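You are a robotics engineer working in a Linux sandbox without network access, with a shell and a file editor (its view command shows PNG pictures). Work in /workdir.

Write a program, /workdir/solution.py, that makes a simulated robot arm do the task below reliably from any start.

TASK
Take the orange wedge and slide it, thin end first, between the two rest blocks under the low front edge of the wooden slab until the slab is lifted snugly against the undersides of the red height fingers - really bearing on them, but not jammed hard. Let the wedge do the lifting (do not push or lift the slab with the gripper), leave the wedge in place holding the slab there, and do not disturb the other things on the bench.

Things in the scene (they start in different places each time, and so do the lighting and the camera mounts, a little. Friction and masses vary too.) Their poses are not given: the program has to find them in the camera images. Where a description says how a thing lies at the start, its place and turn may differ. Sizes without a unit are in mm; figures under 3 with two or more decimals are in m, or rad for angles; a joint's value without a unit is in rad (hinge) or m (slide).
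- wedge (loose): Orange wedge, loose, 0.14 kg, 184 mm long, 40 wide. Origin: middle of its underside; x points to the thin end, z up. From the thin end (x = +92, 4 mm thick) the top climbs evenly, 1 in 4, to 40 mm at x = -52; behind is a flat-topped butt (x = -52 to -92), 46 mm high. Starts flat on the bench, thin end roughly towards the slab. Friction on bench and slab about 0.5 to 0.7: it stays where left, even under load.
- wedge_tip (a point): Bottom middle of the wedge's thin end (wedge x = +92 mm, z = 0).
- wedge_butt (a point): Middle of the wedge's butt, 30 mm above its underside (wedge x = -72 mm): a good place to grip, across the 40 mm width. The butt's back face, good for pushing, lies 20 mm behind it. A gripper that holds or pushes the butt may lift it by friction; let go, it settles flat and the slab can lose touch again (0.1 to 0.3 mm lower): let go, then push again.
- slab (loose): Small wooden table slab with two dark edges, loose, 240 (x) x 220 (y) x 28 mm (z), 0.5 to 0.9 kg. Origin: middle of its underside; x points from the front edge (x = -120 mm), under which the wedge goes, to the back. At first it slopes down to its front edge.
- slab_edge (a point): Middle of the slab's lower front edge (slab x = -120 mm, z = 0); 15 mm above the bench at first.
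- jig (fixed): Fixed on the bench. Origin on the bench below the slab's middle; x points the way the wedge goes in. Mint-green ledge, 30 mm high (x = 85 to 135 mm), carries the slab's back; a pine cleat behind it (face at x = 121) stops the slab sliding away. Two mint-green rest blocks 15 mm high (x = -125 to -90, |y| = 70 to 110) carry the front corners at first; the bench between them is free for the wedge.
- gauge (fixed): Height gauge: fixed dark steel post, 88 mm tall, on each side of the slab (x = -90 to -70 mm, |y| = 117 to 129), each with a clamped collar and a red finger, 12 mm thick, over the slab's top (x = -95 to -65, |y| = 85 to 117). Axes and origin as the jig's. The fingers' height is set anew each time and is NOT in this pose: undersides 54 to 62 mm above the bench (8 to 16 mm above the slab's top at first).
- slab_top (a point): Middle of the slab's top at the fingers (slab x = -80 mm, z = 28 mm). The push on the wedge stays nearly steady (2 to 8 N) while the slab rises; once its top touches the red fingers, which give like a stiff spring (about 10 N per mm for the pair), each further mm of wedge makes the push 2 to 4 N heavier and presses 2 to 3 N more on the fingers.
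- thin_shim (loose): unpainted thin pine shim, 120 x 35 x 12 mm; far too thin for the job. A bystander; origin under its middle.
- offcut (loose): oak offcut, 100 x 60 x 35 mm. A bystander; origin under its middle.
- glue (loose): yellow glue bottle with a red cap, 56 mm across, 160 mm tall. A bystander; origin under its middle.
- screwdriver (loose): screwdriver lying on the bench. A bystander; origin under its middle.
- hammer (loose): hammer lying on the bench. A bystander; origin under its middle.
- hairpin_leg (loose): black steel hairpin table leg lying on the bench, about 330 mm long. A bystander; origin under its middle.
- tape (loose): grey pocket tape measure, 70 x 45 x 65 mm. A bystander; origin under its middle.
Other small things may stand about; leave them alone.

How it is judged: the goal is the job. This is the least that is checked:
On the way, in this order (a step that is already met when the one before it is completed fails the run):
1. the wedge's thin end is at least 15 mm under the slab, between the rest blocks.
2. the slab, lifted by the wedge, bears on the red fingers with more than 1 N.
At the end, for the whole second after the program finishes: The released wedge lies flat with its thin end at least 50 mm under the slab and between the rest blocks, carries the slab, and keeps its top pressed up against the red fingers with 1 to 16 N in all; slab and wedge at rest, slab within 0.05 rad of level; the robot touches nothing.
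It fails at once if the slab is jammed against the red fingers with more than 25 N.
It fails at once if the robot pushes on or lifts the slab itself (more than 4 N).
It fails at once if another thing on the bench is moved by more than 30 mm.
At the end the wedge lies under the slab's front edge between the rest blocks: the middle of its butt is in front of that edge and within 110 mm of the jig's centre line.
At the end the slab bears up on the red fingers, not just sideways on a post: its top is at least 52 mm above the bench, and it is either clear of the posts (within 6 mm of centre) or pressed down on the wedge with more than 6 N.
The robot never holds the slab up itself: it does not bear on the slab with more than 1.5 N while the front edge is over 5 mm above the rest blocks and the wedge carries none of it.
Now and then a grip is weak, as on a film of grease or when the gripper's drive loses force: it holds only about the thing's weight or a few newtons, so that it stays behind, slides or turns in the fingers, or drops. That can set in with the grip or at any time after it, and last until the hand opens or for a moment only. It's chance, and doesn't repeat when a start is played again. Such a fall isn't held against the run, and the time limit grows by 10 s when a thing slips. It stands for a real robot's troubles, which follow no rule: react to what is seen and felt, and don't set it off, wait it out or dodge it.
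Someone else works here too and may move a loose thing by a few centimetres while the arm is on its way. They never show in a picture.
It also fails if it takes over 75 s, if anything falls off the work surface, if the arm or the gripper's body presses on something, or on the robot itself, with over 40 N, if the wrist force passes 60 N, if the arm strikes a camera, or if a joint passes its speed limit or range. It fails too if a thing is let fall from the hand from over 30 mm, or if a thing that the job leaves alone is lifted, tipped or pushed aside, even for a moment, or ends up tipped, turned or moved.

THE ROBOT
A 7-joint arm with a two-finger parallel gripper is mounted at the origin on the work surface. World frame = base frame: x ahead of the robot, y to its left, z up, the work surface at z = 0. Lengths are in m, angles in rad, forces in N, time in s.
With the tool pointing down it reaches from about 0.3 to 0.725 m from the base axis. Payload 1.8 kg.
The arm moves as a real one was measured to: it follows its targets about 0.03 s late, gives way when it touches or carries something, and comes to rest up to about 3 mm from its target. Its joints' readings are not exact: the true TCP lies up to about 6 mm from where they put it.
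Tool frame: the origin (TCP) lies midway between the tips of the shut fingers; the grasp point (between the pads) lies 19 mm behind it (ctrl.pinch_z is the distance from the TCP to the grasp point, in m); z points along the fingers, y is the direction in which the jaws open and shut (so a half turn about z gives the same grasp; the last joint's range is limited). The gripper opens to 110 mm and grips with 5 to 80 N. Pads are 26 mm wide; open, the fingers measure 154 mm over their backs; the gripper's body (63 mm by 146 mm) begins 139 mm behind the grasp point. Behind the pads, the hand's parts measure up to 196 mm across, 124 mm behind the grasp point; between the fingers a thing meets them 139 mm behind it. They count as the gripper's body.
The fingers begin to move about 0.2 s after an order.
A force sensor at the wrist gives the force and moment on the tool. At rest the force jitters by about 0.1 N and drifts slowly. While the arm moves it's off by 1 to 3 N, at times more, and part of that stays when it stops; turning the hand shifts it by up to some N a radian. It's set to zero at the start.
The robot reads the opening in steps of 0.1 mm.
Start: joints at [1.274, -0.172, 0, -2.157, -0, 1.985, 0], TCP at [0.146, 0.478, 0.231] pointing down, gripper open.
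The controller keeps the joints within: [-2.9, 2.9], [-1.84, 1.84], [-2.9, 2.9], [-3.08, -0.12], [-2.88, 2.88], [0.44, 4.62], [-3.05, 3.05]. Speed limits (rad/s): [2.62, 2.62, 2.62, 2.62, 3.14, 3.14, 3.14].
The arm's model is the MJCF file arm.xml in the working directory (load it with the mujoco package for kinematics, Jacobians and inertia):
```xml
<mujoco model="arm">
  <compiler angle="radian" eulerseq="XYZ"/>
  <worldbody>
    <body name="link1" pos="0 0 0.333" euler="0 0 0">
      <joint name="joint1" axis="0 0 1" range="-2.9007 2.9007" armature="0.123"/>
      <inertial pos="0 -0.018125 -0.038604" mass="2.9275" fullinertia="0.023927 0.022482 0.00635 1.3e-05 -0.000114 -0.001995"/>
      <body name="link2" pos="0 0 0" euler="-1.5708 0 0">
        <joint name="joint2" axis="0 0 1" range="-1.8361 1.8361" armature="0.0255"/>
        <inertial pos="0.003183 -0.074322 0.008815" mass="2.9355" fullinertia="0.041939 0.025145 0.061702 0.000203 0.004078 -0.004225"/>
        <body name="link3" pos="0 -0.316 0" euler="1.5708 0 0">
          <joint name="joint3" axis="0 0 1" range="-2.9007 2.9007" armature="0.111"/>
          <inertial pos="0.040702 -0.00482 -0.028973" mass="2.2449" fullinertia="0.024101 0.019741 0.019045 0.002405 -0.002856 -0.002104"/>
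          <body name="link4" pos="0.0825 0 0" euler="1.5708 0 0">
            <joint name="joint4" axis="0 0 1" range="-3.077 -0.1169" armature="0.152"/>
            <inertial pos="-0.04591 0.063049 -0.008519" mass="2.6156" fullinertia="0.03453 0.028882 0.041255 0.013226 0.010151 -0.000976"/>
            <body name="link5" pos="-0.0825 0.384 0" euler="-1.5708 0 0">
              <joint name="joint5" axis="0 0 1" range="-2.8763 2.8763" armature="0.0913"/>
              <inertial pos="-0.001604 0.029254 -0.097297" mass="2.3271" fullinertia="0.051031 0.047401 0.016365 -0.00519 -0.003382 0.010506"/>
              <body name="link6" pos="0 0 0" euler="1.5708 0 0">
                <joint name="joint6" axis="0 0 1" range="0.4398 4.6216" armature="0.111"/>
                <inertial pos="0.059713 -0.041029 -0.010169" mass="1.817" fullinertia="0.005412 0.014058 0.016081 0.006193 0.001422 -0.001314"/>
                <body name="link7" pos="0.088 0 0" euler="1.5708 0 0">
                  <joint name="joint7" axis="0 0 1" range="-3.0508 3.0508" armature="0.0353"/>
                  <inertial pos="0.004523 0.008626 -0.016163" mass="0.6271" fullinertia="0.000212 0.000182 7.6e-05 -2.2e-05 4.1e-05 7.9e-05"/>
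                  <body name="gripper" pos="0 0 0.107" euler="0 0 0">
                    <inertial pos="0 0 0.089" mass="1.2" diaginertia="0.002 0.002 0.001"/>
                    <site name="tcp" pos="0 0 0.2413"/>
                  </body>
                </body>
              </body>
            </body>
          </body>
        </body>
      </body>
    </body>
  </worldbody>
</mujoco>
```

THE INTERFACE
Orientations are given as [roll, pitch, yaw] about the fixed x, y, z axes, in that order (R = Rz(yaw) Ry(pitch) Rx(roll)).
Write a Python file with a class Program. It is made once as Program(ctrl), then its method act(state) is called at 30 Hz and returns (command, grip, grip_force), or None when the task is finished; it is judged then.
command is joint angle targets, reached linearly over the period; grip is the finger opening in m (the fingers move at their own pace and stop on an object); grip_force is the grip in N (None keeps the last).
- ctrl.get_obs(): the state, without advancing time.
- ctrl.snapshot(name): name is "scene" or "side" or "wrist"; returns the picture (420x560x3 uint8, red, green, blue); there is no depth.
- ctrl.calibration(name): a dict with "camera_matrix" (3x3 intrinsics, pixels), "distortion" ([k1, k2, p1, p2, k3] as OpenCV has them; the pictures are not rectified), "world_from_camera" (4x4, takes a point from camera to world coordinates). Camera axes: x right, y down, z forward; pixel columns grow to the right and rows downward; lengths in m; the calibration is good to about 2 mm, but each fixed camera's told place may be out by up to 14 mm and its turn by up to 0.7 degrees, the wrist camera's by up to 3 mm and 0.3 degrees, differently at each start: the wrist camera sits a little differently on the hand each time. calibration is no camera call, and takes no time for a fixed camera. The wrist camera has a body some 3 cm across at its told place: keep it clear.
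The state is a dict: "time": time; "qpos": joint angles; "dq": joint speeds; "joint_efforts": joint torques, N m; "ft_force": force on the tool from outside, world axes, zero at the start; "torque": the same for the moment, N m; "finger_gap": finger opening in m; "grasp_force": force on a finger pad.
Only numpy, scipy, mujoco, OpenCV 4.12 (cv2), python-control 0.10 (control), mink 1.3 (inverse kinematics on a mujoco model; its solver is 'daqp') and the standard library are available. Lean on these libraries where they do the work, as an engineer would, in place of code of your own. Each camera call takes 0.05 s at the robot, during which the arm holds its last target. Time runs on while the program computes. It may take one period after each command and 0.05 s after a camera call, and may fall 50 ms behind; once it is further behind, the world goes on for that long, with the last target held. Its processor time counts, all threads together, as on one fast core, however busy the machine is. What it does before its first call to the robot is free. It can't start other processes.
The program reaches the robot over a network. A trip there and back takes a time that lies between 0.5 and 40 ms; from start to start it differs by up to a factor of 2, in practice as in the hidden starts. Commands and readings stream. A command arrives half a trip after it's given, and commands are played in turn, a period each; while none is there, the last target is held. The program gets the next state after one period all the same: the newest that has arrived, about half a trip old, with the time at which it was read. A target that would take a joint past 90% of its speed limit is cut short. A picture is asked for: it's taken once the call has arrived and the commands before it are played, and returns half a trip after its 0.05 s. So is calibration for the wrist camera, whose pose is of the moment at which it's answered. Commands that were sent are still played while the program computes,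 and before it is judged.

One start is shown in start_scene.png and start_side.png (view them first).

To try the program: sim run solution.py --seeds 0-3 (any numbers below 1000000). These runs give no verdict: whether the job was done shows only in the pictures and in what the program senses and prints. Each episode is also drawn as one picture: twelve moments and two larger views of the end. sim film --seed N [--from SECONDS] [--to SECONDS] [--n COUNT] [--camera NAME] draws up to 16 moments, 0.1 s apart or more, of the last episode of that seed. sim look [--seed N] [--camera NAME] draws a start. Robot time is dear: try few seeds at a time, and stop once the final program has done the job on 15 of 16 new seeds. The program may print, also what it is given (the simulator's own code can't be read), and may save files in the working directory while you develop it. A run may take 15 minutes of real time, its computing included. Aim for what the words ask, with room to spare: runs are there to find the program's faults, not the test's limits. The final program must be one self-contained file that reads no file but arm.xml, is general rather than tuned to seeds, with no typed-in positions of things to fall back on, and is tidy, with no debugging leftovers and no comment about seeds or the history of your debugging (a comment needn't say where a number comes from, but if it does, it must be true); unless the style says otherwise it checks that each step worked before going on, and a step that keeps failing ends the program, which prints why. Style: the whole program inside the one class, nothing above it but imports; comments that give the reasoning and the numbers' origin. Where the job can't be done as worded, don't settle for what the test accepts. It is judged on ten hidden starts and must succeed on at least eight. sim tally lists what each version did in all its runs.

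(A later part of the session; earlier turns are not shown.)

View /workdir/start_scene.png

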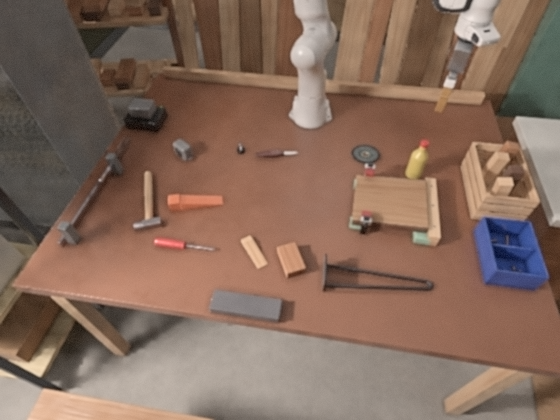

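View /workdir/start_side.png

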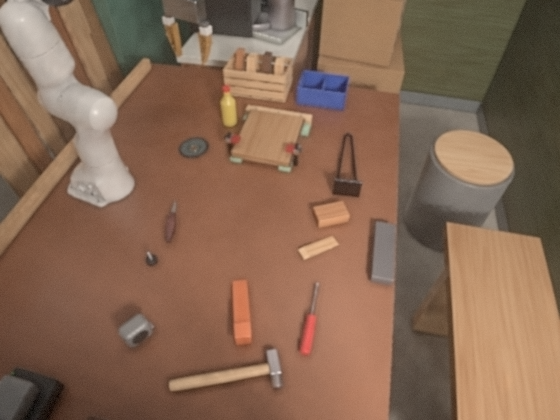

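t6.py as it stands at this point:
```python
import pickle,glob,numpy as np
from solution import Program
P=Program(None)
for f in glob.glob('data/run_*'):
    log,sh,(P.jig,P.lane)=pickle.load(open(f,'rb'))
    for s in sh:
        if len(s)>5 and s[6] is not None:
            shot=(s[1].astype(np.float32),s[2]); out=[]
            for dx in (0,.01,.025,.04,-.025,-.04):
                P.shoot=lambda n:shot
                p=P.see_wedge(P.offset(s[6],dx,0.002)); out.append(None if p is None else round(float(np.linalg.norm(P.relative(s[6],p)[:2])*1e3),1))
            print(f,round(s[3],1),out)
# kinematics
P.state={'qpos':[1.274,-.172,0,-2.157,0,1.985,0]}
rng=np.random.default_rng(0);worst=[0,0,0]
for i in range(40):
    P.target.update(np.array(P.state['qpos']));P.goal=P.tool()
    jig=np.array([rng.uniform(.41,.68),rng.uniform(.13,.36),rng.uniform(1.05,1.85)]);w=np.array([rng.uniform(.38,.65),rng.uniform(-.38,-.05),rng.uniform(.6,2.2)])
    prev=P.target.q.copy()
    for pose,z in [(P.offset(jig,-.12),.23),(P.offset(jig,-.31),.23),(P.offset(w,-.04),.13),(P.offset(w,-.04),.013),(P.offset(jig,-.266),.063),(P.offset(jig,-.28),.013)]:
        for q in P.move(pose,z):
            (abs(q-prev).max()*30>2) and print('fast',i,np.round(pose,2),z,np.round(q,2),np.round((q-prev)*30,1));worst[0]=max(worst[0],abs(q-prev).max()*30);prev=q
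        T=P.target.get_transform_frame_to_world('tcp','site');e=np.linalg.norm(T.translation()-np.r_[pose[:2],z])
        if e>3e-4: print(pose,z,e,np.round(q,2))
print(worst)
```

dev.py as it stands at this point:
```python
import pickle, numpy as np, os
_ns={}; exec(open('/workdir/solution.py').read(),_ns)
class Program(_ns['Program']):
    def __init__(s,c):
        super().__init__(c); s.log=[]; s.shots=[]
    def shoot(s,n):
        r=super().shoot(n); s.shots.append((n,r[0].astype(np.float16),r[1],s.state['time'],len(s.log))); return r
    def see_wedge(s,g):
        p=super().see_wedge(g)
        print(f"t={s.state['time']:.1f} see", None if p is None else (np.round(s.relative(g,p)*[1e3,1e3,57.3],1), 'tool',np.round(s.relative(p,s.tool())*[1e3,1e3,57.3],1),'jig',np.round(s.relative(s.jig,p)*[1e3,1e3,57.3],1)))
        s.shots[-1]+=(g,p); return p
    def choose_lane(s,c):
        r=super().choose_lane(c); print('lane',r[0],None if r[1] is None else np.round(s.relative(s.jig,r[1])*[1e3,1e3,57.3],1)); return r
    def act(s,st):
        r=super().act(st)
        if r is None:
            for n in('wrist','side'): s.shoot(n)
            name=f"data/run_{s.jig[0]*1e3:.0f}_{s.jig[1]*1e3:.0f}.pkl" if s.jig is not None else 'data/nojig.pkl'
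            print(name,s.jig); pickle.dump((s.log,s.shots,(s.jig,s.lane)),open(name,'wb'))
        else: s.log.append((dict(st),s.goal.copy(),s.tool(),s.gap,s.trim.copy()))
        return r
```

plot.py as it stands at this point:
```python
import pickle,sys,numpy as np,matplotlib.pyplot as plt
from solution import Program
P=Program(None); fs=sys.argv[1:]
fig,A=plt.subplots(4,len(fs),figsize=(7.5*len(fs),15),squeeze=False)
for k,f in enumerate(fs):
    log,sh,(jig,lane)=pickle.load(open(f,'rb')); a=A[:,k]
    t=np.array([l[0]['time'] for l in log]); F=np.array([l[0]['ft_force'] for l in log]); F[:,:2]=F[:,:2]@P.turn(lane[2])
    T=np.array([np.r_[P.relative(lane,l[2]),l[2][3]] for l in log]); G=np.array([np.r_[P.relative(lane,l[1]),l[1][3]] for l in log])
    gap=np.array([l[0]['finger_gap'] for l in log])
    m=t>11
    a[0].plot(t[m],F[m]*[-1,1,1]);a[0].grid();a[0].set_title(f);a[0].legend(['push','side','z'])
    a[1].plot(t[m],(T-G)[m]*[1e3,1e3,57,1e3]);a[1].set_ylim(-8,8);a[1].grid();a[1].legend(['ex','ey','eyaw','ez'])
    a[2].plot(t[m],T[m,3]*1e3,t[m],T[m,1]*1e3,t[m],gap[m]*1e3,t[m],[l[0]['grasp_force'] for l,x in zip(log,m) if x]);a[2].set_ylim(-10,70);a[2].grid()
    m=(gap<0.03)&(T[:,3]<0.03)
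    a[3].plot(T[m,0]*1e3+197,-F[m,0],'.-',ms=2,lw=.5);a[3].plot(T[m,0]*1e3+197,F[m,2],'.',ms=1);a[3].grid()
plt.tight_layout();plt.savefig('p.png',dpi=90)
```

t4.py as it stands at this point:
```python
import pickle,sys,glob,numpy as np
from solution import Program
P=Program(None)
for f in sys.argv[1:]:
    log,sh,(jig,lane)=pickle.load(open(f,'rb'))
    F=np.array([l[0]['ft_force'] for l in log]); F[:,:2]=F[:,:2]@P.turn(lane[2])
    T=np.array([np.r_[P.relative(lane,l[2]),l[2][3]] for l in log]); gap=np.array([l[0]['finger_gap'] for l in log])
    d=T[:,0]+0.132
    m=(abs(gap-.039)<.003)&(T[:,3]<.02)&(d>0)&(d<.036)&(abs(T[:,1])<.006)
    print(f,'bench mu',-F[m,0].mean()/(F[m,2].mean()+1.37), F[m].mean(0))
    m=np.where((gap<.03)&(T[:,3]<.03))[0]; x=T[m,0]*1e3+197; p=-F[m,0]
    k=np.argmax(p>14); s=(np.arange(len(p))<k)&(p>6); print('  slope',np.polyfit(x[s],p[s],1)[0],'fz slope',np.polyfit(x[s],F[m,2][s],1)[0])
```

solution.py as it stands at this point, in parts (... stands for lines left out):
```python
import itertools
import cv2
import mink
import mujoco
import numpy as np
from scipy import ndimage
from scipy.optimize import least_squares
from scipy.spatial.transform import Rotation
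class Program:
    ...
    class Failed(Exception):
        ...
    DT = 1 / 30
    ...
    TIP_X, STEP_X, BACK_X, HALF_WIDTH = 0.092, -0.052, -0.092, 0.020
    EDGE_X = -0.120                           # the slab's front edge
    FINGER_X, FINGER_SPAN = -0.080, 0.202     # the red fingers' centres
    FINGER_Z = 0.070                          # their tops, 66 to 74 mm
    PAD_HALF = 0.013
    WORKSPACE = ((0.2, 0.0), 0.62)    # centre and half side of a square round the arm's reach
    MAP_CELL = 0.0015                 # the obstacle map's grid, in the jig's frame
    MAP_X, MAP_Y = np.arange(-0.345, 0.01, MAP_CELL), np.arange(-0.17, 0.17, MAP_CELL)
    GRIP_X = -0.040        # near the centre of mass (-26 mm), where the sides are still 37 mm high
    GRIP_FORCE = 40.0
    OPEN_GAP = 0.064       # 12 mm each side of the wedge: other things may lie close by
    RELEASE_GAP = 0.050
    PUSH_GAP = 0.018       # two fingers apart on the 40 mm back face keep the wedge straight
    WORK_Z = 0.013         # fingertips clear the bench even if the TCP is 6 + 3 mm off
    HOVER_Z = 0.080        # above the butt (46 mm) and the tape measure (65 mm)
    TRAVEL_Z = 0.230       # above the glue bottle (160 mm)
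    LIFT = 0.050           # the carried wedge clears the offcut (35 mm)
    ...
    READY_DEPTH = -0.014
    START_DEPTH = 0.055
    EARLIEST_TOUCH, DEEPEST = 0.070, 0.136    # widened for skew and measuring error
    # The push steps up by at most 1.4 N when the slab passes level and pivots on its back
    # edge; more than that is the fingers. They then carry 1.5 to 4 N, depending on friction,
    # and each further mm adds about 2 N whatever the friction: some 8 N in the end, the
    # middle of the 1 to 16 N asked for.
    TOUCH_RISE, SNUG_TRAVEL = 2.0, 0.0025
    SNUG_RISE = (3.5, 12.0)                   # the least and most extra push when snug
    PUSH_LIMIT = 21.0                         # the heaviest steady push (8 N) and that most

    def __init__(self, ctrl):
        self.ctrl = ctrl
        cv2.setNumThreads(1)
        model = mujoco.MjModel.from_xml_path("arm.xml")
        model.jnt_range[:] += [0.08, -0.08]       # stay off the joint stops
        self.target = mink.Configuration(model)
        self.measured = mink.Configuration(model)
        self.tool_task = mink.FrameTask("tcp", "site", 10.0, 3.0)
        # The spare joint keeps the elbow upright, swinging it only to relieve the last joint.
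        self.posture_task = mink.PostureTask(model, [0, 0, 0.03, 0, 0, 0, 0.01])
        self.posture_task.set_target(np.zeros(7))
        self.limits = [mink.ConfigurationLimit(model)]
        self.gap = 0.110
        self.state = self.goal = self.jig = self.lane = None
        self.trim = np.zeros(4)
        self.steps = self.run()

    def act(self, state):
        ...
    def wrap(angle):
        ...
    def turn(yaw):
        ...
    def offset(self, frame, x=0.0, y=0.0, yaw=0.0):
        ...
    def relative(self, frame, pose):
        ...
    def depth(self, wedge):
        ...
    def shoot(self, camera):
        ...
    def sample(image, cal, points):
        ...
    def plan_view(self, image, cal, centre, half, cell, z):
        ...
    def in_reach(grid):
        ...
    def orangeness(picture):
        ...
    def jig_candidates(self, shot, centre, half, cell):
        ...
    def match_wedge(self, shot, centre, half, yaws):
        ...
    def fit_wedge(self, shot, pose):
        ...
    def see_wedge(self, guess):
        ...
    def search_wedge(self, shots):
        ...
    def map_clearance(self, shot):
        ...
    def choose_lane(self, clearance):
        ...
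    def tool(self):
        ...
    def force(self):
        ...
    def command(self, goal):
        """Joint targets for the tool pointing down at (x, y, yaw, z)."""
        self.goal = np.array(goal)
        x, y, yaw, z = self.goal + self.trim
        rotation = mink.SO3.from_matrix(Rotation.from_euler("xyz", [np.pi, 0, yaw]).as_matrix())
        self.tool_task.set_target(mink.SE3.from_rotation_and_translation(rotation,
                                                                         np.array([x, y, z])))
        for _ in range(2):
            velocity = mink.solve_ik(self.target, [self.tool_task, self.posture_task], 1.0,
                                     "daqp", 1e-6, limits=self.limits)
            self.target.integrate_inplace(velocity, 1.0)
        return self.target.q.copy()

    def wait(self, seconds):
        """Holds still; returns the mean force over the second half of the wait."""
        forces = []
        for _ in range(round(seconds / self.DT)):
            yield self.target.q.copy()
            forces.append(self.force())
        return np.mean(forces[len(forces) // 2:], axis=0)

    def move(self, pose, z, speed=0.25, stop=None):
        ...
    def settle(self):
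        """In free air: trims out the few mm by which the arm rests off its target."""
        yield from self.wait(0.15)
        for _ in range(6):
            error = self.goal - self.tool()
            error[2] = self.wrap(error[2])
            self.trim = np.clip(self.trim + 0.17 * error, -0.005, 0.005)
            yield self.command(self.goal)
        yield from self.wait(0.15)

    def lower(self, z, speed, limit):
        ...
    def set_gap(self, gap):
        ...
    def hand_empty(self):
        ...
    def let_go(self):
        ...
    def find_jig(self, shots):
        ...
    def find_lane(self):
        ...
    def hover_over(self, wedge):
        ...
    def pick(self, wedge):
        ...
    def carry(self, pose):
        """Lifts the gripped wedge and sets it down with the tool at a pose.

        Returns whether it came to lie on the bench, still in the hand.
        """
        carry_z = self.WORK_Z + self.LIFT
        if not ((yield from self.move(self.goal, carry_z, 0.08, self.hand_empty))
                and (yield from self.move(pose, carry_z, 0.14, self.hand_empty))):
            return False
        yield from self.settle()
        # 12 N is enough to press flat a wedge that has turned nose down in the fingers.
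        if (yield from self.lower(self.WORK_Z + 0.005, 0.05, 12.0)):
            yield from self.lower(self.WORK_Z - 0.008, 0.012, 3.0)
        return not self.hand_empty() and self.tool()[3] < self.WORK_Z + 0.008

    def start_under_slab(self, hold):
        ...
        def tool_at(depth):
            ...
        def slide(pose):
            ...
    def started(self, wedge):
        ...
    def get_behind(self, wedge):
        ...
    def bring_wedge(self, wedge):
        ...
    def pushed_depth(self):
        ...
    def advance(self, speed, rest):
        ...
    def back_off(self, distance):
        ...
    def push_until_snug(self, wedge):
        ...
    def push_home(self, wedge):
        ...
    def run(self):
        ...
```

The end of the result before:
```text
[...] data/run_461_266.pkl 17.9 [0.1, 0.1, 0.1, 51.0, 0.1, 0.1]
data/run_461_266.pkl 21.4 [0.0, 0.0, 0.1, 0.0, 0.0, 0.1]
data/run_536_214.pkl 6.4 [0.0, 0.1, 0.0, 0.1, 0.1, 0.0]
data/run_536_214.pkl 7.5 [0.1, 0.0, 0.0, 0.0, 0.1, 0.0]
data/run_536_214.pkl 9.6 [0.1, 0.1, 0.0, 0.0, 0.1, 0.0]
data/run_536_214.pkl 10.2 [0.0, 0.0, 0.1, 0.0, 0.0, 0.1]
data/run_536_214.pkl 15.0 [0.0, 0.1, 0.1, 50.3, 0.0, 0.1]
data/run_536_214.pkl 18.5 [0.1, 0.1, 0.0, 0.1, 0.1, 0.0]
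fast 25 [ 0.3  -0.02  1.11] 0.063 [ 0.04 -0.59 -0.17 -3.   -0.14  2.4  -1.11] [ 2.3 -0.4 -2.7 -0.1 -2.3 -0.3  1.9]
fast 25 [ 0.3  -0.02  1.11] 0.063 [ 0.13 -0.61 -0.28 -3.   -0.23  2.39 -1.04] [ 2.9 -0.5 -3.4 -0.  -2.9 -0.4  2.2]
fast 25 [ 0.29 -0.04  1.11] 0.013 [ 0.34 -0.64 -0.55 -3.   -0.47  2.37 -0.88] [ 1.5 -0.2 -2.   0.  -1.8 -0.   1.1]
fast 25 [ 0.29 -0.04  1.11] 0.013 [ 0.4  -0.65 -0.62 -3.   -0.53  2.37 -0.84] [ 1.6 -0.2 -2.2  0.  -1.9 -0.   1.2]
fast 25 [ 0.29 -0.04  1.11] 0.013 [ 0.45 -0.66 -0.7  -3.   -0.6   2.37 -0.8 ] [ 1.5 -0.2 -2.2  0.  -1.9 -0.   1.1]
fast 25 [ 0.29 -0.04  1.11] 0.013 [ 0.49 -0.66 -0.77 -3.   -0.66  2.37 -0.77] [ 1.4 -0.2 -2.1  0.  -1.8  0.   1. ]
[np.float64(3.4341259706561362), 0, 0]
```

```bash
cd /workdir; python - <<'E'
s=open('solution.py').read()
s=s.replace("[0.08, -0.08]","[0.04, -0.04]")
s=s.replace("self.limits = [mink.ConfigurationLimit(model)]","""self.limits = [mink.ConfigurationLimit(model),
                       mink.VelocityLimit(model, {f"joint{i}": 1.8 for i in range(1, 8)})]""")
s=s.replace('''self.posture_task], 1.0,
                                     "daqp", 1e-6, limits=self.limits)
            self.target.integrate_inplace(velocity, 1.0)''','''self.posture_task],
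                                     self.DT / 2, "daqp", 1e-6, limits=self.limits)
            self.target.integrate_inplace(velocity, self.DT / 2)''')
s=s.replace('''            yield self.target.q.copy()
            forces''','''            yield self.command(self.goal)
            forces''')
open('solution.py','w').write(s)
E
python t6.py | tail -3; mkdir -p old; mv data/run_* old/; sim run dev.py --seeds 4-7
```

```text
data/run_536_214.pkl 15.0 [0.0, 0.1, 0.1, 50.3, 0.0, 0.1]
data/run_536_214.pkl 18.5 [0.1, 0.1, 0.0, 0.1, 0.1, 0.0]
[np.float64(1.8000000000000216), 0, 0]
seed 4: ran (35.84 s, 0.28 s of it while the program computed)
  peaks (forces smoothed over 0.04 s; joint_speed as a share of its limit): {'wrist_N': 9.21, 'joint_speed': 0.48}
  printed:
    lane 0.046516124838541666 [-120.    0.    0.]
    t=6.5 see (array([ 23.1, -11. ,  -1.7]), 'tool', array([-62.9,  10.1,   1.7]), 'jig', array([-500.3,   17.5,   -1.7]))
    t=7.5 see (array([ 0. , -0.2,  0.1]), 'tool', array([-38.9,   0.1,   0.1]), 'jig', array([-500.3,   17.3,   -1.6]))
    t=9.6 see (array([ 0.8, -0.2, -0.1]), 'tool', array([-39.9,   0.3,   0.2]), 'jig', array([-499.5,   17.1,   -1.7]))
    t=10.2 see (array([ 0.1, -0.4,  0.3]), 'tool', array([-40. ,   0.9,  -0.1]), 'jig', array([-499.4,   16.7,   -1.4]))
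    t=15.3 see (array([ 1.1, -0.2, -0.1]), 'tool', array([-40.1,   0.8,   0. ]), 'jig', array([-2.249e+02, -2.000e-01, -1.000e-01]))
    t=18.5 see (array([-2. , -2.2, -0. ]), 'tool', array([-38. ,   2.2,   0. ]), 'jig', array([-1.594e+02, -1.300e+00, -1.000e-01]))
    Snug: 118 mm under the slab; the push rose from 3.9 to 9.4 N, and repeating it gained -0.0 mm
    data/run_539_328.pkl [0.53906875 0.32816294 1.61929752]
seed 5: ran (31.9 s, 0.23 s of it while the program computed)
  peaks (forces smoothed over 0.04 s; joint_speed as a share of its limit): {'wrist_N': 7.88, 'joint_speed': 0.49}
  printed:
    lane 0.04701595695474917 [-120.   -0.    0.]
    t=6.2 see (array([ 11. , -15.2,  -0.2]), 'tool', array([-50.8,  16.1,   0.3]), 'jig', array([-4.11e+02, -3.99e+01, -2.00e-01]))
    t=7.2 see (array([0.1, 0. , 0.2]), 'tool', array([-40.5,   0.2,  -0.2]), 'jig', array([-410.9,  -39.9,   -0. ]))
    t=9.3 see (array([ 0.6, -0. , -0. ]), 'tool', array([-40.4,   1.4,   0.1]), 'jig', array([-410.3,  -39.9,   -0. ]))
    t=9.9 see (array([ 0.1,  0.1, -0. ]), 'tool', array([-40.6,   1.2,   0.2]), 'jig', array([-4.102e+02, -3.980e+01, -1.000e-01]))
    t=14.5 see (array([1.1, 0.3, 0.1]), 'tool', array([-40.5,   1.4,   0.1]), 'jig', array([-2.249e+02,  3.000e-01,  1.000e-01]))
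    t=17.8 see (array([-1.5, -2.9, -0.2]), 'tool', array([-38.5,   2.8,   0.2]), 'jig', array([-1.593e+02, -7.000e-01, -1.000e-01]))
    Snug: 89 mm under the slab; the push rose from 2.9 to 7.6 N, and repeating it gained -0.0 mm
    data/run_520_341.pkl [0.52044389 0.34050311 1.61543909]
seed 6: ran (33.45 s, 0.17 s of it while the program computed)
  peaks (forces smoothed over 0.04 s; joint_speed as a share of its limit): {'wrist_N': 9.88, 'joint_speed': 0.49}
  printed:
    lane 0.045499999999999985 [-120.   -0.    0.]
    t=6.2 see (array([4.9, 6.7, 0.1]), 'tool', array([-44.6,  -5.7,   0. ]), 'jig', array([-317.3, -148.8,   40.1]))
    t=7.1 see (array([-0.2, -0. ,  0.1]), 'tool', array([-39.9,   0.3,   0. ]), 'jig', array([-317.4, -148.9,   40.1]))
    t=9.2 see (array([ 0.7, -0.3,  0. ]), 'tool', array([-39.7,  -0.8,  -0. ]), 'jig', array([-316.7, -148.7,   40.2]))
    t=9.8 see (array([-0. , -2.5,  0.3]), 'tool', array([-39.8,   1.8,  -0.4]), 'jig', array([-315.1, -150.6,   40.5]))
    t=14.4 see (array([-0.3, -0. , -0.2]), 'tool', array([-39.9,   1.8,  -0.2]), 'jig', array([-2.263e+02, -0.000e+00, -2.000e-01]))
    t=17.6 see (array([-9.9, -3.9,  0. ]), 'tool', array([-30.1,   3.9,  -0. ]), 'jig', array([-167.7,   -1.5,   -0.2]))
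    Snug: 102 mm under the slab; the push rose from 3.9 to 8.8 N, and repeating it gained 0.0 mm
    data/run_457_233.pkl [0.45743522 0.23320342 1.15188258]
seed 7: ran (36.35 s, 0.07 s of it while the program computed)
  peaks (forces smoothed over 0.04 s; joint_speed as a share of its limit): {'wrist_N': 8.86, 'joint_speed': 0.48}
  printed:
    lane 0.048015621187164265 [-120.    0.    0.]
    t=6.6 see (array([-1.5, -5.7, -2.6]), 'tool', array([-37.7,   4.6,   2.6]), 'jig', array([-530.9, -126.3,   37.4]))
    t=7.5 see (array([-0. ,  0.2,  0. ]), 'tool', array([-39.9,  -0.4,   0. ]), 'jig', array([-531. , -126.2,   37.4]))
    t=9.6 see (array([ 0., -0.,  0.]), 'tool', array([-39.7,   0.7,  -0. ]), 'jig', array([-530.9, -126.2,   37.4]))
    t=10.1 see (array([ 0.1,  0.8, -0. ]), 'tool', array([-39.9,  -0.2,   0. ]), 'jig', array([-531.3, -125.5,   37.4]))
    t=15.8 see (array([ 1.3, -0.2,  0.1]), 'tool', array([-40.4,   0.1,  -0. ]), 'jig', array([-2.247e+02, -2.000e-01,  1.000e-01]))
    t=19.0 see (array([-2.3, -1.9,  0.1]), 'tool', array([-37.7,   2. ,  -0.1]), 'jig', array([-160.2,   -1.3,   -0. ]))
    Snug: 123 mm under the slab; the push rose from 3.6 to 8.8 N, and repeating it gained -0.0 mm
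    data/run_522_206.pkl [0.52230444 0.205884   1.40929431]
seed 4 drawn, picture: /workdir/pics/film_12_4.png
seed 5 drawn, picture: /workdir/pics/film_12_5.png
seed 6 drawn, picture: /workdir/pics/film_12_6.png
seed 7 drawn, picture: /workdir/pics/film_12_7.png
4 run
```

```bash
cd /workdir; python plot.py data/run_539* data/run_520* data/run_457*; python t4.py data/run_* 2>/dev/null | grep mu
```

View /workdir/p.png

View /workdir/pics/film_12_6.png

```text
data/run_457_233.pkl bench mu 0.2751310794666562 [-0.75467712  0.10724616  1.37297299]
```

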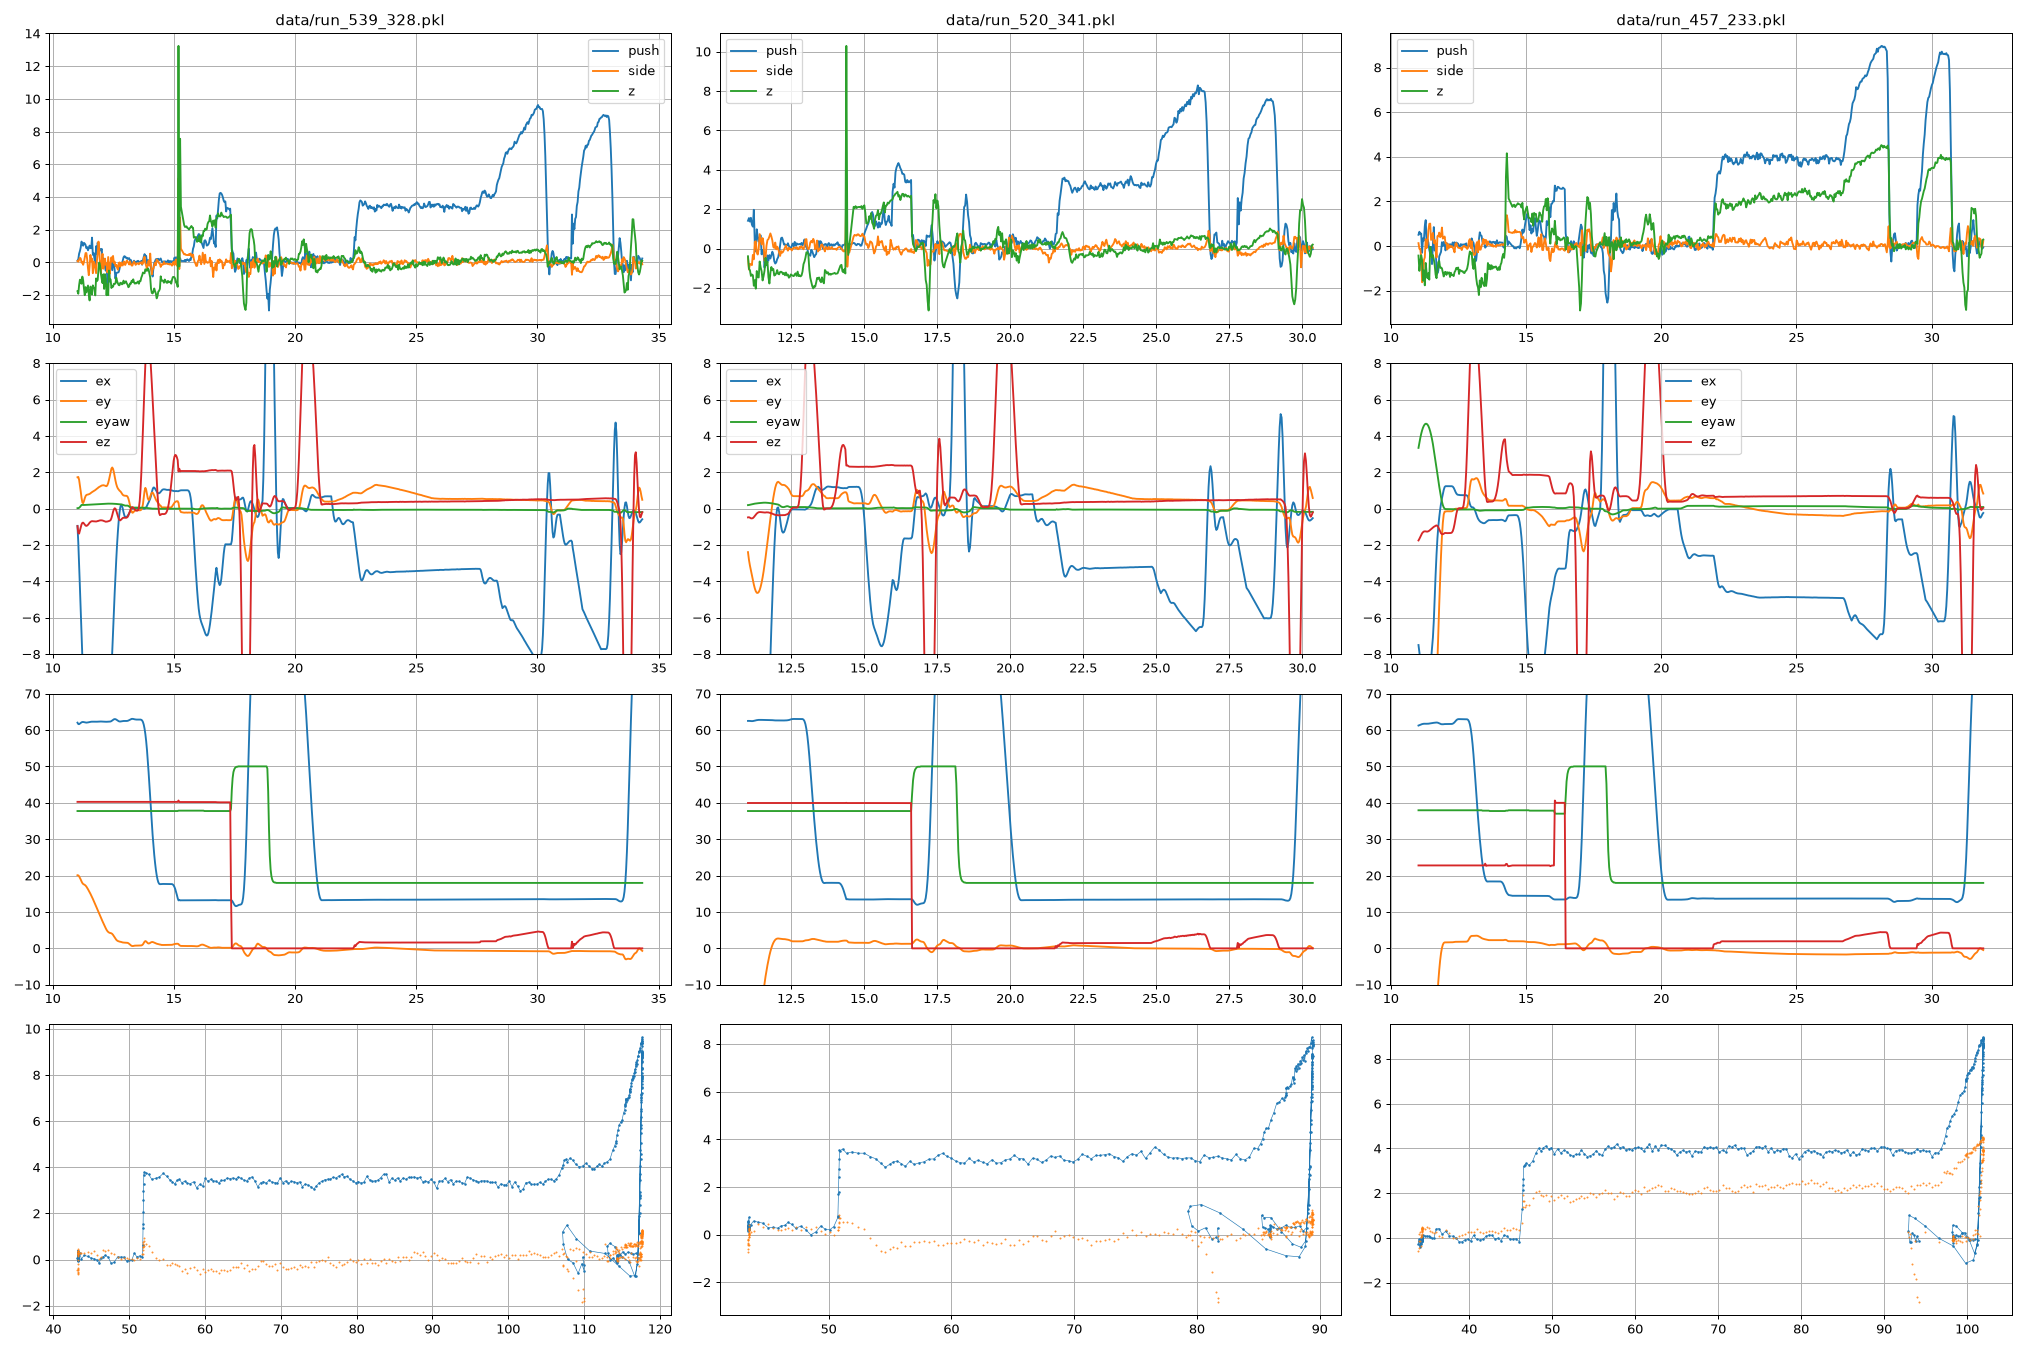

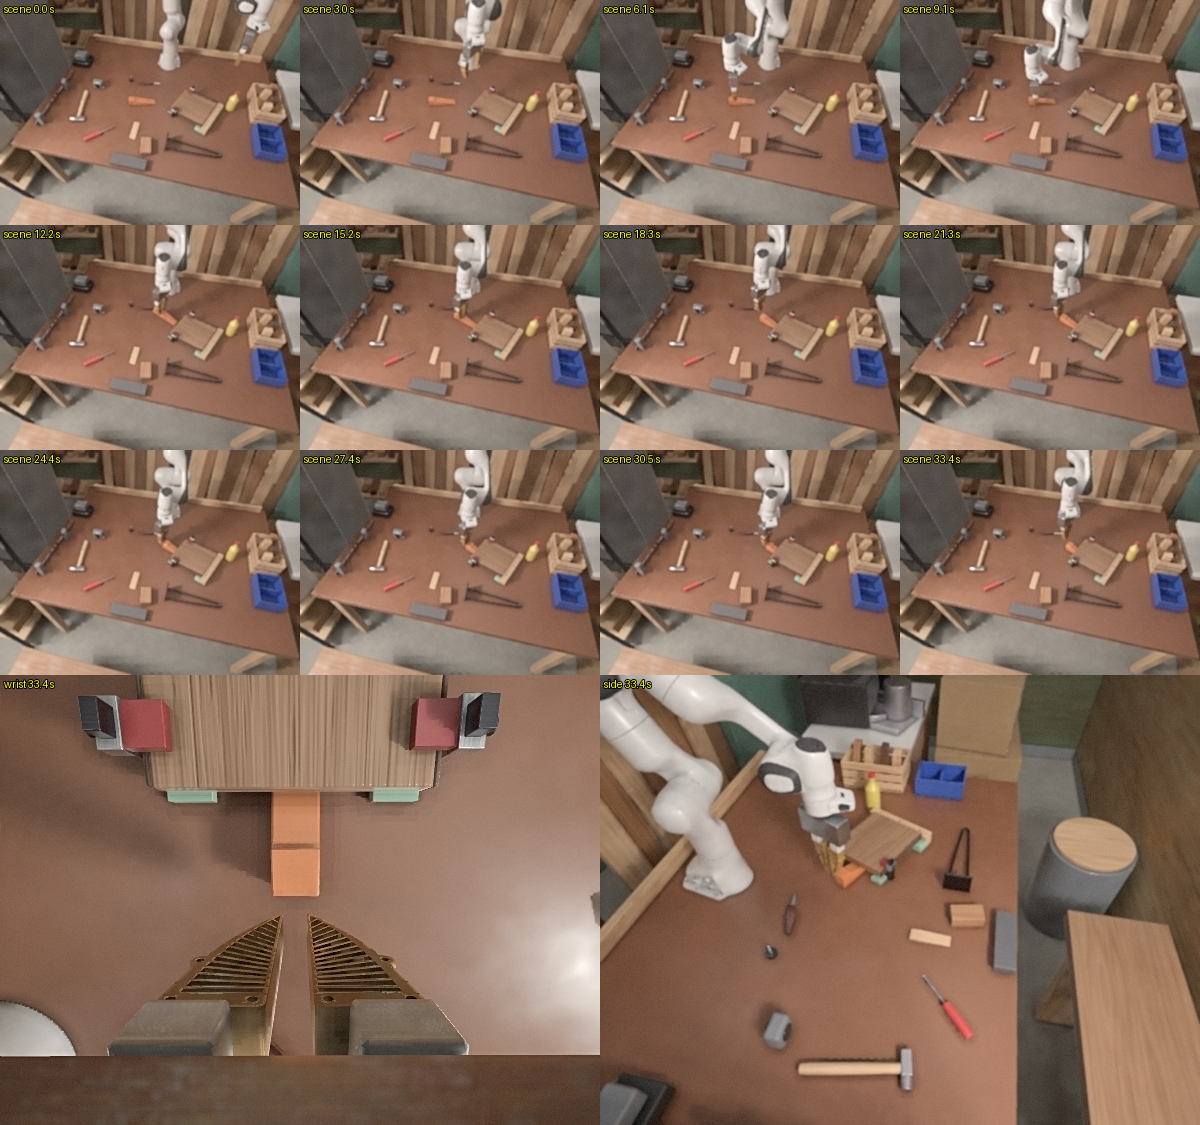

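```bash
cd /workdir; sed -i 's/TOUCH_RISE, SNUG_TRAVEL = 2.0, 0.0025/TOUCH_RISE, SNUG_TRAVEL = 2.0, 0.0022/; s/self.WORK_Z - 0.008, 0.012, 3.0/self.WORK_Z - 0.008, 0.008, 3.0/' solution.py; mv data/run_* old/; sed -i "s/^_ns=/np.set_printoptions(suppress=True)\n_ns=/" dev.py; sim run dev.py --seeds 0,13,26,44,55
```

```text
seed 0: ran (9.38 s, 0.23 s of it while the program computed)
  peaks (forces smoothed over 0.04 s; joint_speed as a share of its limit): {'wrist_N': 2.25, 'joint_speed': 0.58}
  printed:
    lane None None
    lane None None
    lane None None
    Stopped: other things block every straight way in under the slab
    data/run_665_168.pkl [0.66466896 0.1677149  1.61866745]
seed 13: ran (37.12 s, 0.12 s of it while the program computed)
  peaks (forces smoothed over 0.04 s; joint_speed as a share of its limit): {'wrist_N': 8.81, 'joint_speed': 0.51}; upsets: ['wedge was moved 32 mm at 5.1 s']
  printed:
    lane 0.0165 [-120.   16.    0.]
    t=7.0 see (array([-17.6, -21.6,   3.7]), 'tool', array([-21.1,  24.1,  -3.7]), 'jig', array([-515.8,  159.1,  -46.3]))
    t=8.0 see (array([0.1, 0.2, 0. ]), 'tool', array([-40.9,  -0.3,  -0.2]), 'jig', array([-515.5,  159.2,  -46.3]))
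    t=10.1 see (array([0.4, 0.4, 0.1]), 'tool', array([-41.4,   1. ,  -0.1]), 'jig', array([-514.9,  159.2,  -46.2]))
    t=10.6 see (array([ 0. , -1.3,  0.2]), 'tool', array([-41.4,   2.4,  -0.3]), 'jig', array([-515.9,  158.3,  -46. ]))
    t=16.3 see (array([-0.1,  0.6,  0. ]), 'tool', array([-41.4,   2.1,  -0.2]), 'jig', array([-226.1,   16.6,    0. ]))
    t=19.6 see (array([-1.5, -4.4,  0.3]), 'tool', array([-38.5,   4.6,  -0.3]), 'jig', array([-161. ,   14.4,    0.2]))
    Snug: 116 mm under the slab; the push rose from 3.5 to 8.9 N, and repeating it gained -0.0 mm
    data/run_634_245.pkl [0.6343536  0.24529981 1.67010867]
seed 26: ran (35.66 s, 0.22 s of it while the program computed)
  peaks (forces smoothed over 0.04 s; joint_speed as a share of its limit): {'wrist_N': 8.08, 'joint_speed': 0.47}
  printed:
    lane 0.01606928321993846 [-120.   26.  -14.]
    t=7.1 see (array([13.3, -5.5,  1.8]), 'tool', array([-52.3,   8.2,  -1.7]), 'jig', array([-427.4,  149.1,   11.8]))
    t=8.0 see (array([-0.2, -0. , -0. ]), 'tool', array([-39.6,   0.2,   0.1]), 'jig', array([-427.5,  149. ,   11.7]))
    t=10.1 see (array([ 0.6, -0.3, -0. ]), 'tool', array([-40.3,   0.6,   0.2]), 'jig', array([-426.8,  148.8,   11.7]))
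    t=10.6 see (array([-0. ,  0.6, -0.1]), 'tool', array([-40.3,  -0.2,   0.3]), 'jig', array([-427. ,  149.4,   11.6]))
    t=15.7 see (array([ 0.7, -0.1,  0.3]), 'tool', array([-40.6,   0. ,   0. ]), 'jig', array([-222.2,   51.4,  -13.7]))
    t=18.9 see (array([-2.4, -2.4,  0. ]), 'tool', array([-37.6,   2.4,  -0. ]), 'jig', array([-159.7,   34. ,  -14.1]))
    Snug: 113 mm under the slab; the push rose from 3.0 to 7.9 N, and repeating it gained -0.0 mm
    data/run_672_265.pkl [0.6717644  0.26538369 1.66114124]
seed 44: ran (37.01 s, 0.11 s of it while the program computed)
  peaks (forces smoothed over 0.04 s; joint_speed as a share of its limit): {'wrist_N': 9.98, 'joint_speed': 0.64}
  printed:
    lane 0.01650000000000002 [-120.   24.    0.]
    t=6.7 see (array([22.7, -8.7, -3.8]), 'tool', array([-62.3,   5.4,   3.8]), 'jig', array([-454. ,  157.1,    6.2]))
    t=7.6 see (array([-0.4,  0.3,  0. ]), 'tool', array([-39.2,  -1.2,   0.2]), 'jig', array([-454.4,  157.3,    6.2]))
    t=9.8 see (array([ 0.7, -0.2, -0.1]), 'tool', array([-40.1,  -1.1,   0.2]), 'jig', array([-453.6,  157.2,    6.2]))
    t=10.3 see (array([-0.1,  0.5, -0.2]), 'tool', array([-40.1,  -1.7,   0.4]), 'jig', array([-453.8,  157.6,    6. ]))
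    t=15.6 see (array([-0. ,  0. ,  0.3]), 'tool', array([-40.1,  -1.3,   0.2]), 'jig', array([-226. ,   24. ,    0.3]))
    t=18.9 see (array([-4.4, -1.2, -0.1]), 'tool', array([-35.6,   1.1,   0.1]), 'jig', array([-162.6,   22.2,   -0. ]))
    Snug: 118 mm under the slab; the push rose from 4.5 to 10.0 N, and repeating it gained -0.0 mm
    data/run_573_324.pkl [0.57328028 0.32413804 1.86288059]
seed 55: ran (35.53 s, 0.28 s of it while the program computed)
  peaks (forces smoothed over 0.04 s; joint_speed as a share of its limit): {'wrist_N': 7.22, 'joint_speed': 0.45}; upsets: ['wedge was moved 21 mm at 7.4 s']
  printed:
    lane 0.006694898698258474 [-120.  -42.    6.]
    lane 0.006694898698258474 [-120.  -42.    6.]
    lane 0.0055000000000000075 [-120.  -44.    0.]
    t=9.1 see (array([  2.5, -18.4,  -0.8]), 'tool', array([-42.1,  19. ,   0.8]), 'jig', array([-339.3,  -20.1,   19.2]))
    t=10.0 see (array([0. , 0.4, 0. ]), 'tool', array([-40.2,   0.1,  -0.1]), 'jig', array([-339.4,  -19.8,   19.2]))
    t=12.1 see (array([ 0.1, -0. , -0. ]), 'tool', array([-39.6,   1.6,   0.1]), 'jig', array([-339.3,  -19.7,   19.2]))
    t=12.7 see (array([ 0. ,  1.5, -0.1]), 'tool', array([-39.8,  -0.2,   0.3]), 'jig', array([-339.7,  -18.3,   19.1]))
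    t=16.9 see (array([ 1.4, -0. ,  0. ]), 'tool', array([-39.8,  -0.1,   0.4]), 'jig', array([-224.6,  -44. ,    0. ]))
    t=20.1 see (array([-2.9, -1.5, -0.1]), 'tool', array([-37.1,   1.4,   0.1]), 'jig', array([-159.2,  -44.9,    0.3]))
    Snug: 101 mm under the slab; the push rose from 2.9 to 7.2 N, and repeating it gained -0.0 mm
    data/run_667_178.pkl [0.66730797 0.17771953 1.44710721]
seed 0 drawn, picture: /workdir/pics/film_17_0.png
seed 13 drawn, picture: /workdir/pics/film_17_13.png
seed 26 drawn, picture: /workdir/pics/film_17_26.png
seed 44 drawn, picture: /workdir/pics/film_17_44.png
seed 55 drawn, picture: /workdir/pics/film_17_55.png
5 run
```

```bash
cd /workdir; cat > t7.py <<'E'
import pickle,glob,numpy as np,cv2
from solution import Program
P=Program(None);o=[];e=[]
for f in ['665_168','634_245','672_265','573_324','667_178']:
    log,sh,(P.jig,P.lane)=pickle.load(open(f'data/run_{f}.pkl','rb'))
    s=sh[3];im=s[1].astype(np.float32);c=P.map_clearance((im,s[2]))
    x,y=np.meshgrid(P.MAP_X,P.MAP_Y,indexing='ij');W=P.jig[:2]+np.dstack([x,y])@P.turn(P.jig[2]).T
    v=np.nan_to_num(P.sample(im,s[2],np.dstack([W,0*x]))); v[c==0]=v[c==0]*.6+[0,0,100]
    if P.lane is not None:
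        L=(W-P.lane[:2])@P.turn(P.lane[2]); v[(abs(abs(L[...,1])-.02)<.0008)&(L[...,0]>-.198)]=[0,255,0]
    o.append(cv2.resize(v[::-1,::-1,::-1].astype(np.uint8),(420,440))); e.append(sh[-2][1][:,70:490,::-1].astype(np.uint8))
cv2.imwrite('m.png',np.vstack([np.hstack(o),np.hstack(e)]))
E
python t7.py
```

View /workdir/m.png

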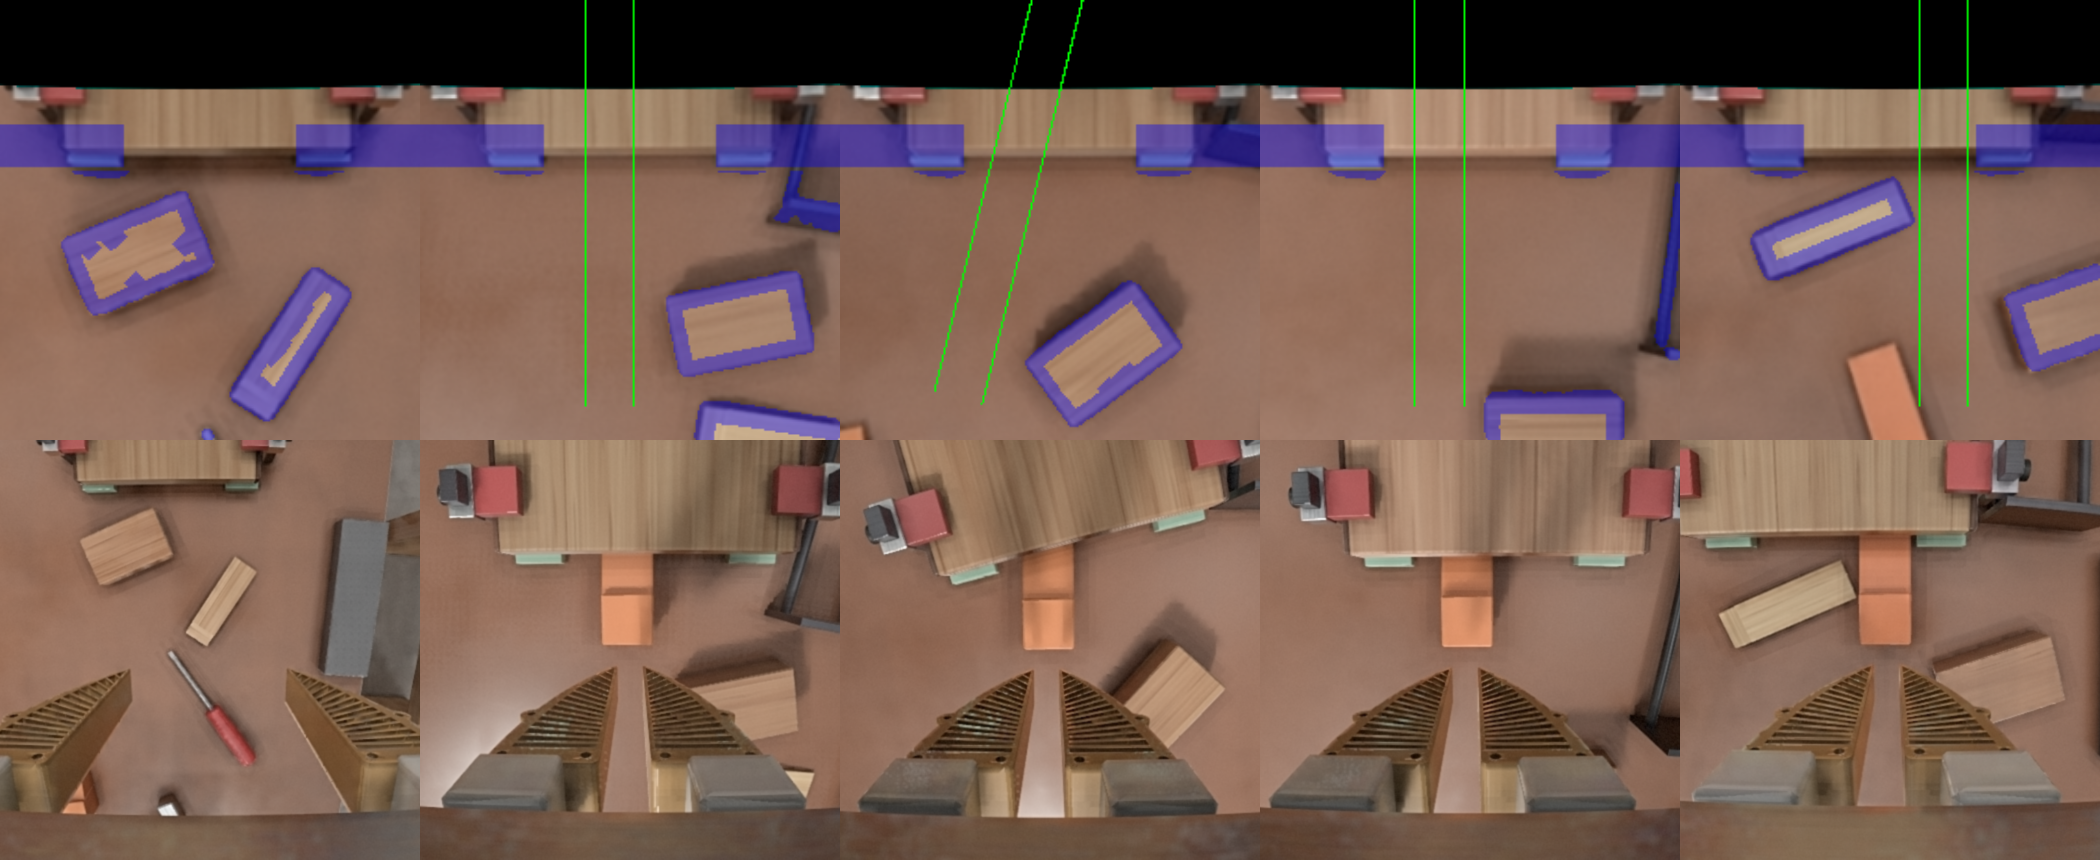

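```bash
cd /workdir; mv data/run_* old/; cat > dev_drop.py <<'E'
_d={}; exec(open('/workdir/dev.py').read(),_d)
class Program(_d['Program']):
    n=0; once=True
    def act(s,st):
        r=super().act(st)
        if r is not None and s.gap==0 and s.goal[3]>0.0625 and s.n<32:
            s.n+=1
            if s.n>22: return r[0],0.046,r[2]
        return r
    def started(s,w):
        r=super().started(w)
        if r and s.once is not False:
            s.once = False if s.once==1.5 else 1.5
            return False
        return r
E
sim run dev_drop.py --seeds 8,10
```

```text
seed 8: ran (52.25 s, 0.12 s of it while the program computed)
  peaks (forces smoothed over 0.04 s; joint_speed as a share of its limit): {'wrist_N': 15.88, 'joint_speed': 0.47}; upsets: ['wedge was moved 16 mm at 5.0 s']
  printed:
    lane 0.02582013208892152 [-120.    0.    0.]
    t=6.5 see (array([33.6, -0.6,  4.7]), 'tool', array([-73.4,   7.6,  -4.7]), 'jig', array([-323.2,   51. ,  -25.3]))
    t=7.5 see (array([-0.2,  0.1, -0.2]), 'tool', array([-39. ,  -0.3,   0.2]), 'jig', array([-323.4,   51.1,  -25.5]))
    t=9.6 see (array([1. , 0.3, 0.1]), 'tool', array([-40.2,   0.6,   0.1]), 'jig', array([-322.3,   51. ,  -25.4]))
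    t=10.2 see (array([-0.1,  0.5,  0. ]), 'tool', array([-40.1,   0. ,   0.1]), 'jig', array([-322.2,   51.5,  -25.4]))
    the wedge slipped out of the fingers
    t=14.3 see (array([-2.6, -6.5,  0.5]), 'tool', array([-37.3,   6.9,  -0.5]), 'jig', array([-229.5,   -5. ,    0.6]))
    t=15.2 see (array([0.5, 0.7, 0.1]), 'tool', array([-41. ,  -0.5,  -0. ]), 'jig', array([-229. ,   -4.3,    0.7]))
    t=17.4 see (array([0.5, 0.2, 0.1]), 'tool', array([-39.5,   0.5,   0.1]), 'jig', array([-228.6,   -4.1,    0.8]))
    t=17.9 see (array([ 0.1,  0.6, -0.1]), 'tool', array([-39.6,  -0.2,   0.2]), 'jig', array([-228.5,   -3.5,    0.7]))
    t=21.6 see (array([ 0.9, -0.2,  0.1]), 'tool', array([-39.6,  -0.1,   0.1]), 'jig', array([-225.1,   -0.2,    0.1]))
    t=24.9 see (array([-4. , -2.8,  0. ]), 'tool', array([-36. ,   2.9,  -0. ]), 'jig', array([-160.8,   -2.6,   -0. ]))
    t=25.8 see (array([ 0. ,  0.3, -0.2]), 'tool', array([-40.2,  -0.9,   0.1]), 'jig', array([-160.8,   -2.4,   -0.2]))
    t=28.0 see (array([ 0.5,  0.4, -0. ]), 'tool', array([-39.1,  -0.2,   0.1]), 'jig', array([-160.3,   -2. ,   -0.2]))
    t=28.5 see (array([-0.1,  0. ,  0.4]), 'tool', array([-39.1,   0. ,  -0.3]), 'jig', array([-160.4,   -2. ,    0.2]))
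    t=34.1 see (array([ 1.5,  0.1, -0.1]), 'tool', array([-39.6,  -0.1,  -0. ]), 'jig', array([-224.5,    0.1,   -0.1]))
    t=37.3 see (array([-3.5, -2.2,  0.2]), 'tool', array([-36.5,   2.3,  -0.2]), 'jig', array([-160.3,   -1.9,    0.2]))
    Snug: 96 mm under the slab; the push rose from 3.2 to 7.6 N, and repeating it gained -0.1 mm
    data/run_571_198.pkl [0.57055448 0.19842553 1.60962177]
seed 10: ran (54.13 s, 0.19 s of it while the program computed)
  peaks (forces smoothed over 0.04 s; joint_speed as a share of its limit): {'wrist_N': 8.66, 'joint_speed': 0.51}
  printed:
    lane 0.01499999999999999 [-120.   12.    0.]
    t=6.3 see (array([-7.7,  1.7, -3.4]), 'tool', array([-31.7,  -2.6,   3.5]), 'jig', array([-273.3,  -13.1,   36.6]))
    t=7.2 see (array([0. , 0.3, 0. ]), 'tool', array([-39.9,  -0.6,   0. ]), 'jig', array([-273.5,  -12.8,   36.6]))
    t=9.4 see (array([ 0.8, -0.6, -0. ]), 'tool', array([-40. ,  -0.1,  -0. ]), 'jig', array([-272.5,  -12.8,   36.6]))
    t=9.9 see (array([-0. ,  0.8,  0.1]), 'tool', array([-40.1,  -1. ,  -0.1]), 'jig', array([-273.1,  -12.2,   36.7]))
    the wedge slipped out of the fingers
    t=13.9 see (array([-14.3,  -3.4,   2.2]), 'tool', array([-25.6,   4.4,  -2.2]), 'jig', array([-240.1,    8.2,    2.1]))
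    t=14.9 see (array([-0. ,  0.5,  0.2]), 'tool', array([-39.4,  -1. ,  -0.1]), 'jig', array([-240.2,    8.7,    2.2]))
    t=17.0 see (array([ 1.1, -0. ,  0. ]), 'tool', array([-40.4,   0.6,  -0.2]), 'jig', array([-239.1,    8.7,    2.3]))
    t=17.5 see (array([0. , 1. , 0.2]), 'tool', array([-40.5,  -0.5,  -0.3]), 'jig', array([-239.1,    9.7,    2.5]))
    t=21.2 see (array([ 0.3, -0.3,  0.1]), 'tool', array([-40.4,  -0.3,  -0.4]), 'jig', array([-225.7,   11.7,    0.1]))
    t=24.5 see (array([-0.8, -0.4, -0.1]), 'tool', array([-39.2,   0.3,   0.1]), 'jig', array([-159.3,   11.3,   -0.4]))
    t=25.4 see (array([-0.1,  0.4,  0. ]), 'tool', array([-40.3,  -0.8,  -0. ]), 'jig', array([-159.4,   11.7,   -0.4]))
    t=27.5 see (array([ 1.3,  0. , -0.1]), 'tool', array([-40.8,   0.1,   0.1]), 'jig', array([-158.2,   11.7,   -0.5]))
    t=28.1 see (array([-0.1,  0.8,  0.7]), 'tool', array([-40.7,  -0.4,  -0.6]), 'jig', array([-158.3,   12.5,    0.3]))
    t=33.7 see (array([-0.2, -0.6, -0.6]), 'tool', array([-40.1,  -0.6,  -0.1]), 'jig', array([-226.2,   11.4,   -0.6]))
    t=37.0 see (array([-1.6, -0.4, -0.3]), 'tool', array([-38.4,   0.2,   0.3]), 'jig', array([-159.5,   11. ,   -0.3]))
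    Snug: 123 mm under the slab; the push rose from 2.9 to 8.4 N, and repeating it gained -0.0 mm
    data/run_529_183.pkl [0.52859596 0.18342711 1.38264057]
seed 8 drawn, picture: /workdir/pics/film_19_8.png
seed 10 drawn, picture: /workdir/pics/film_19_10.png
2 run
```

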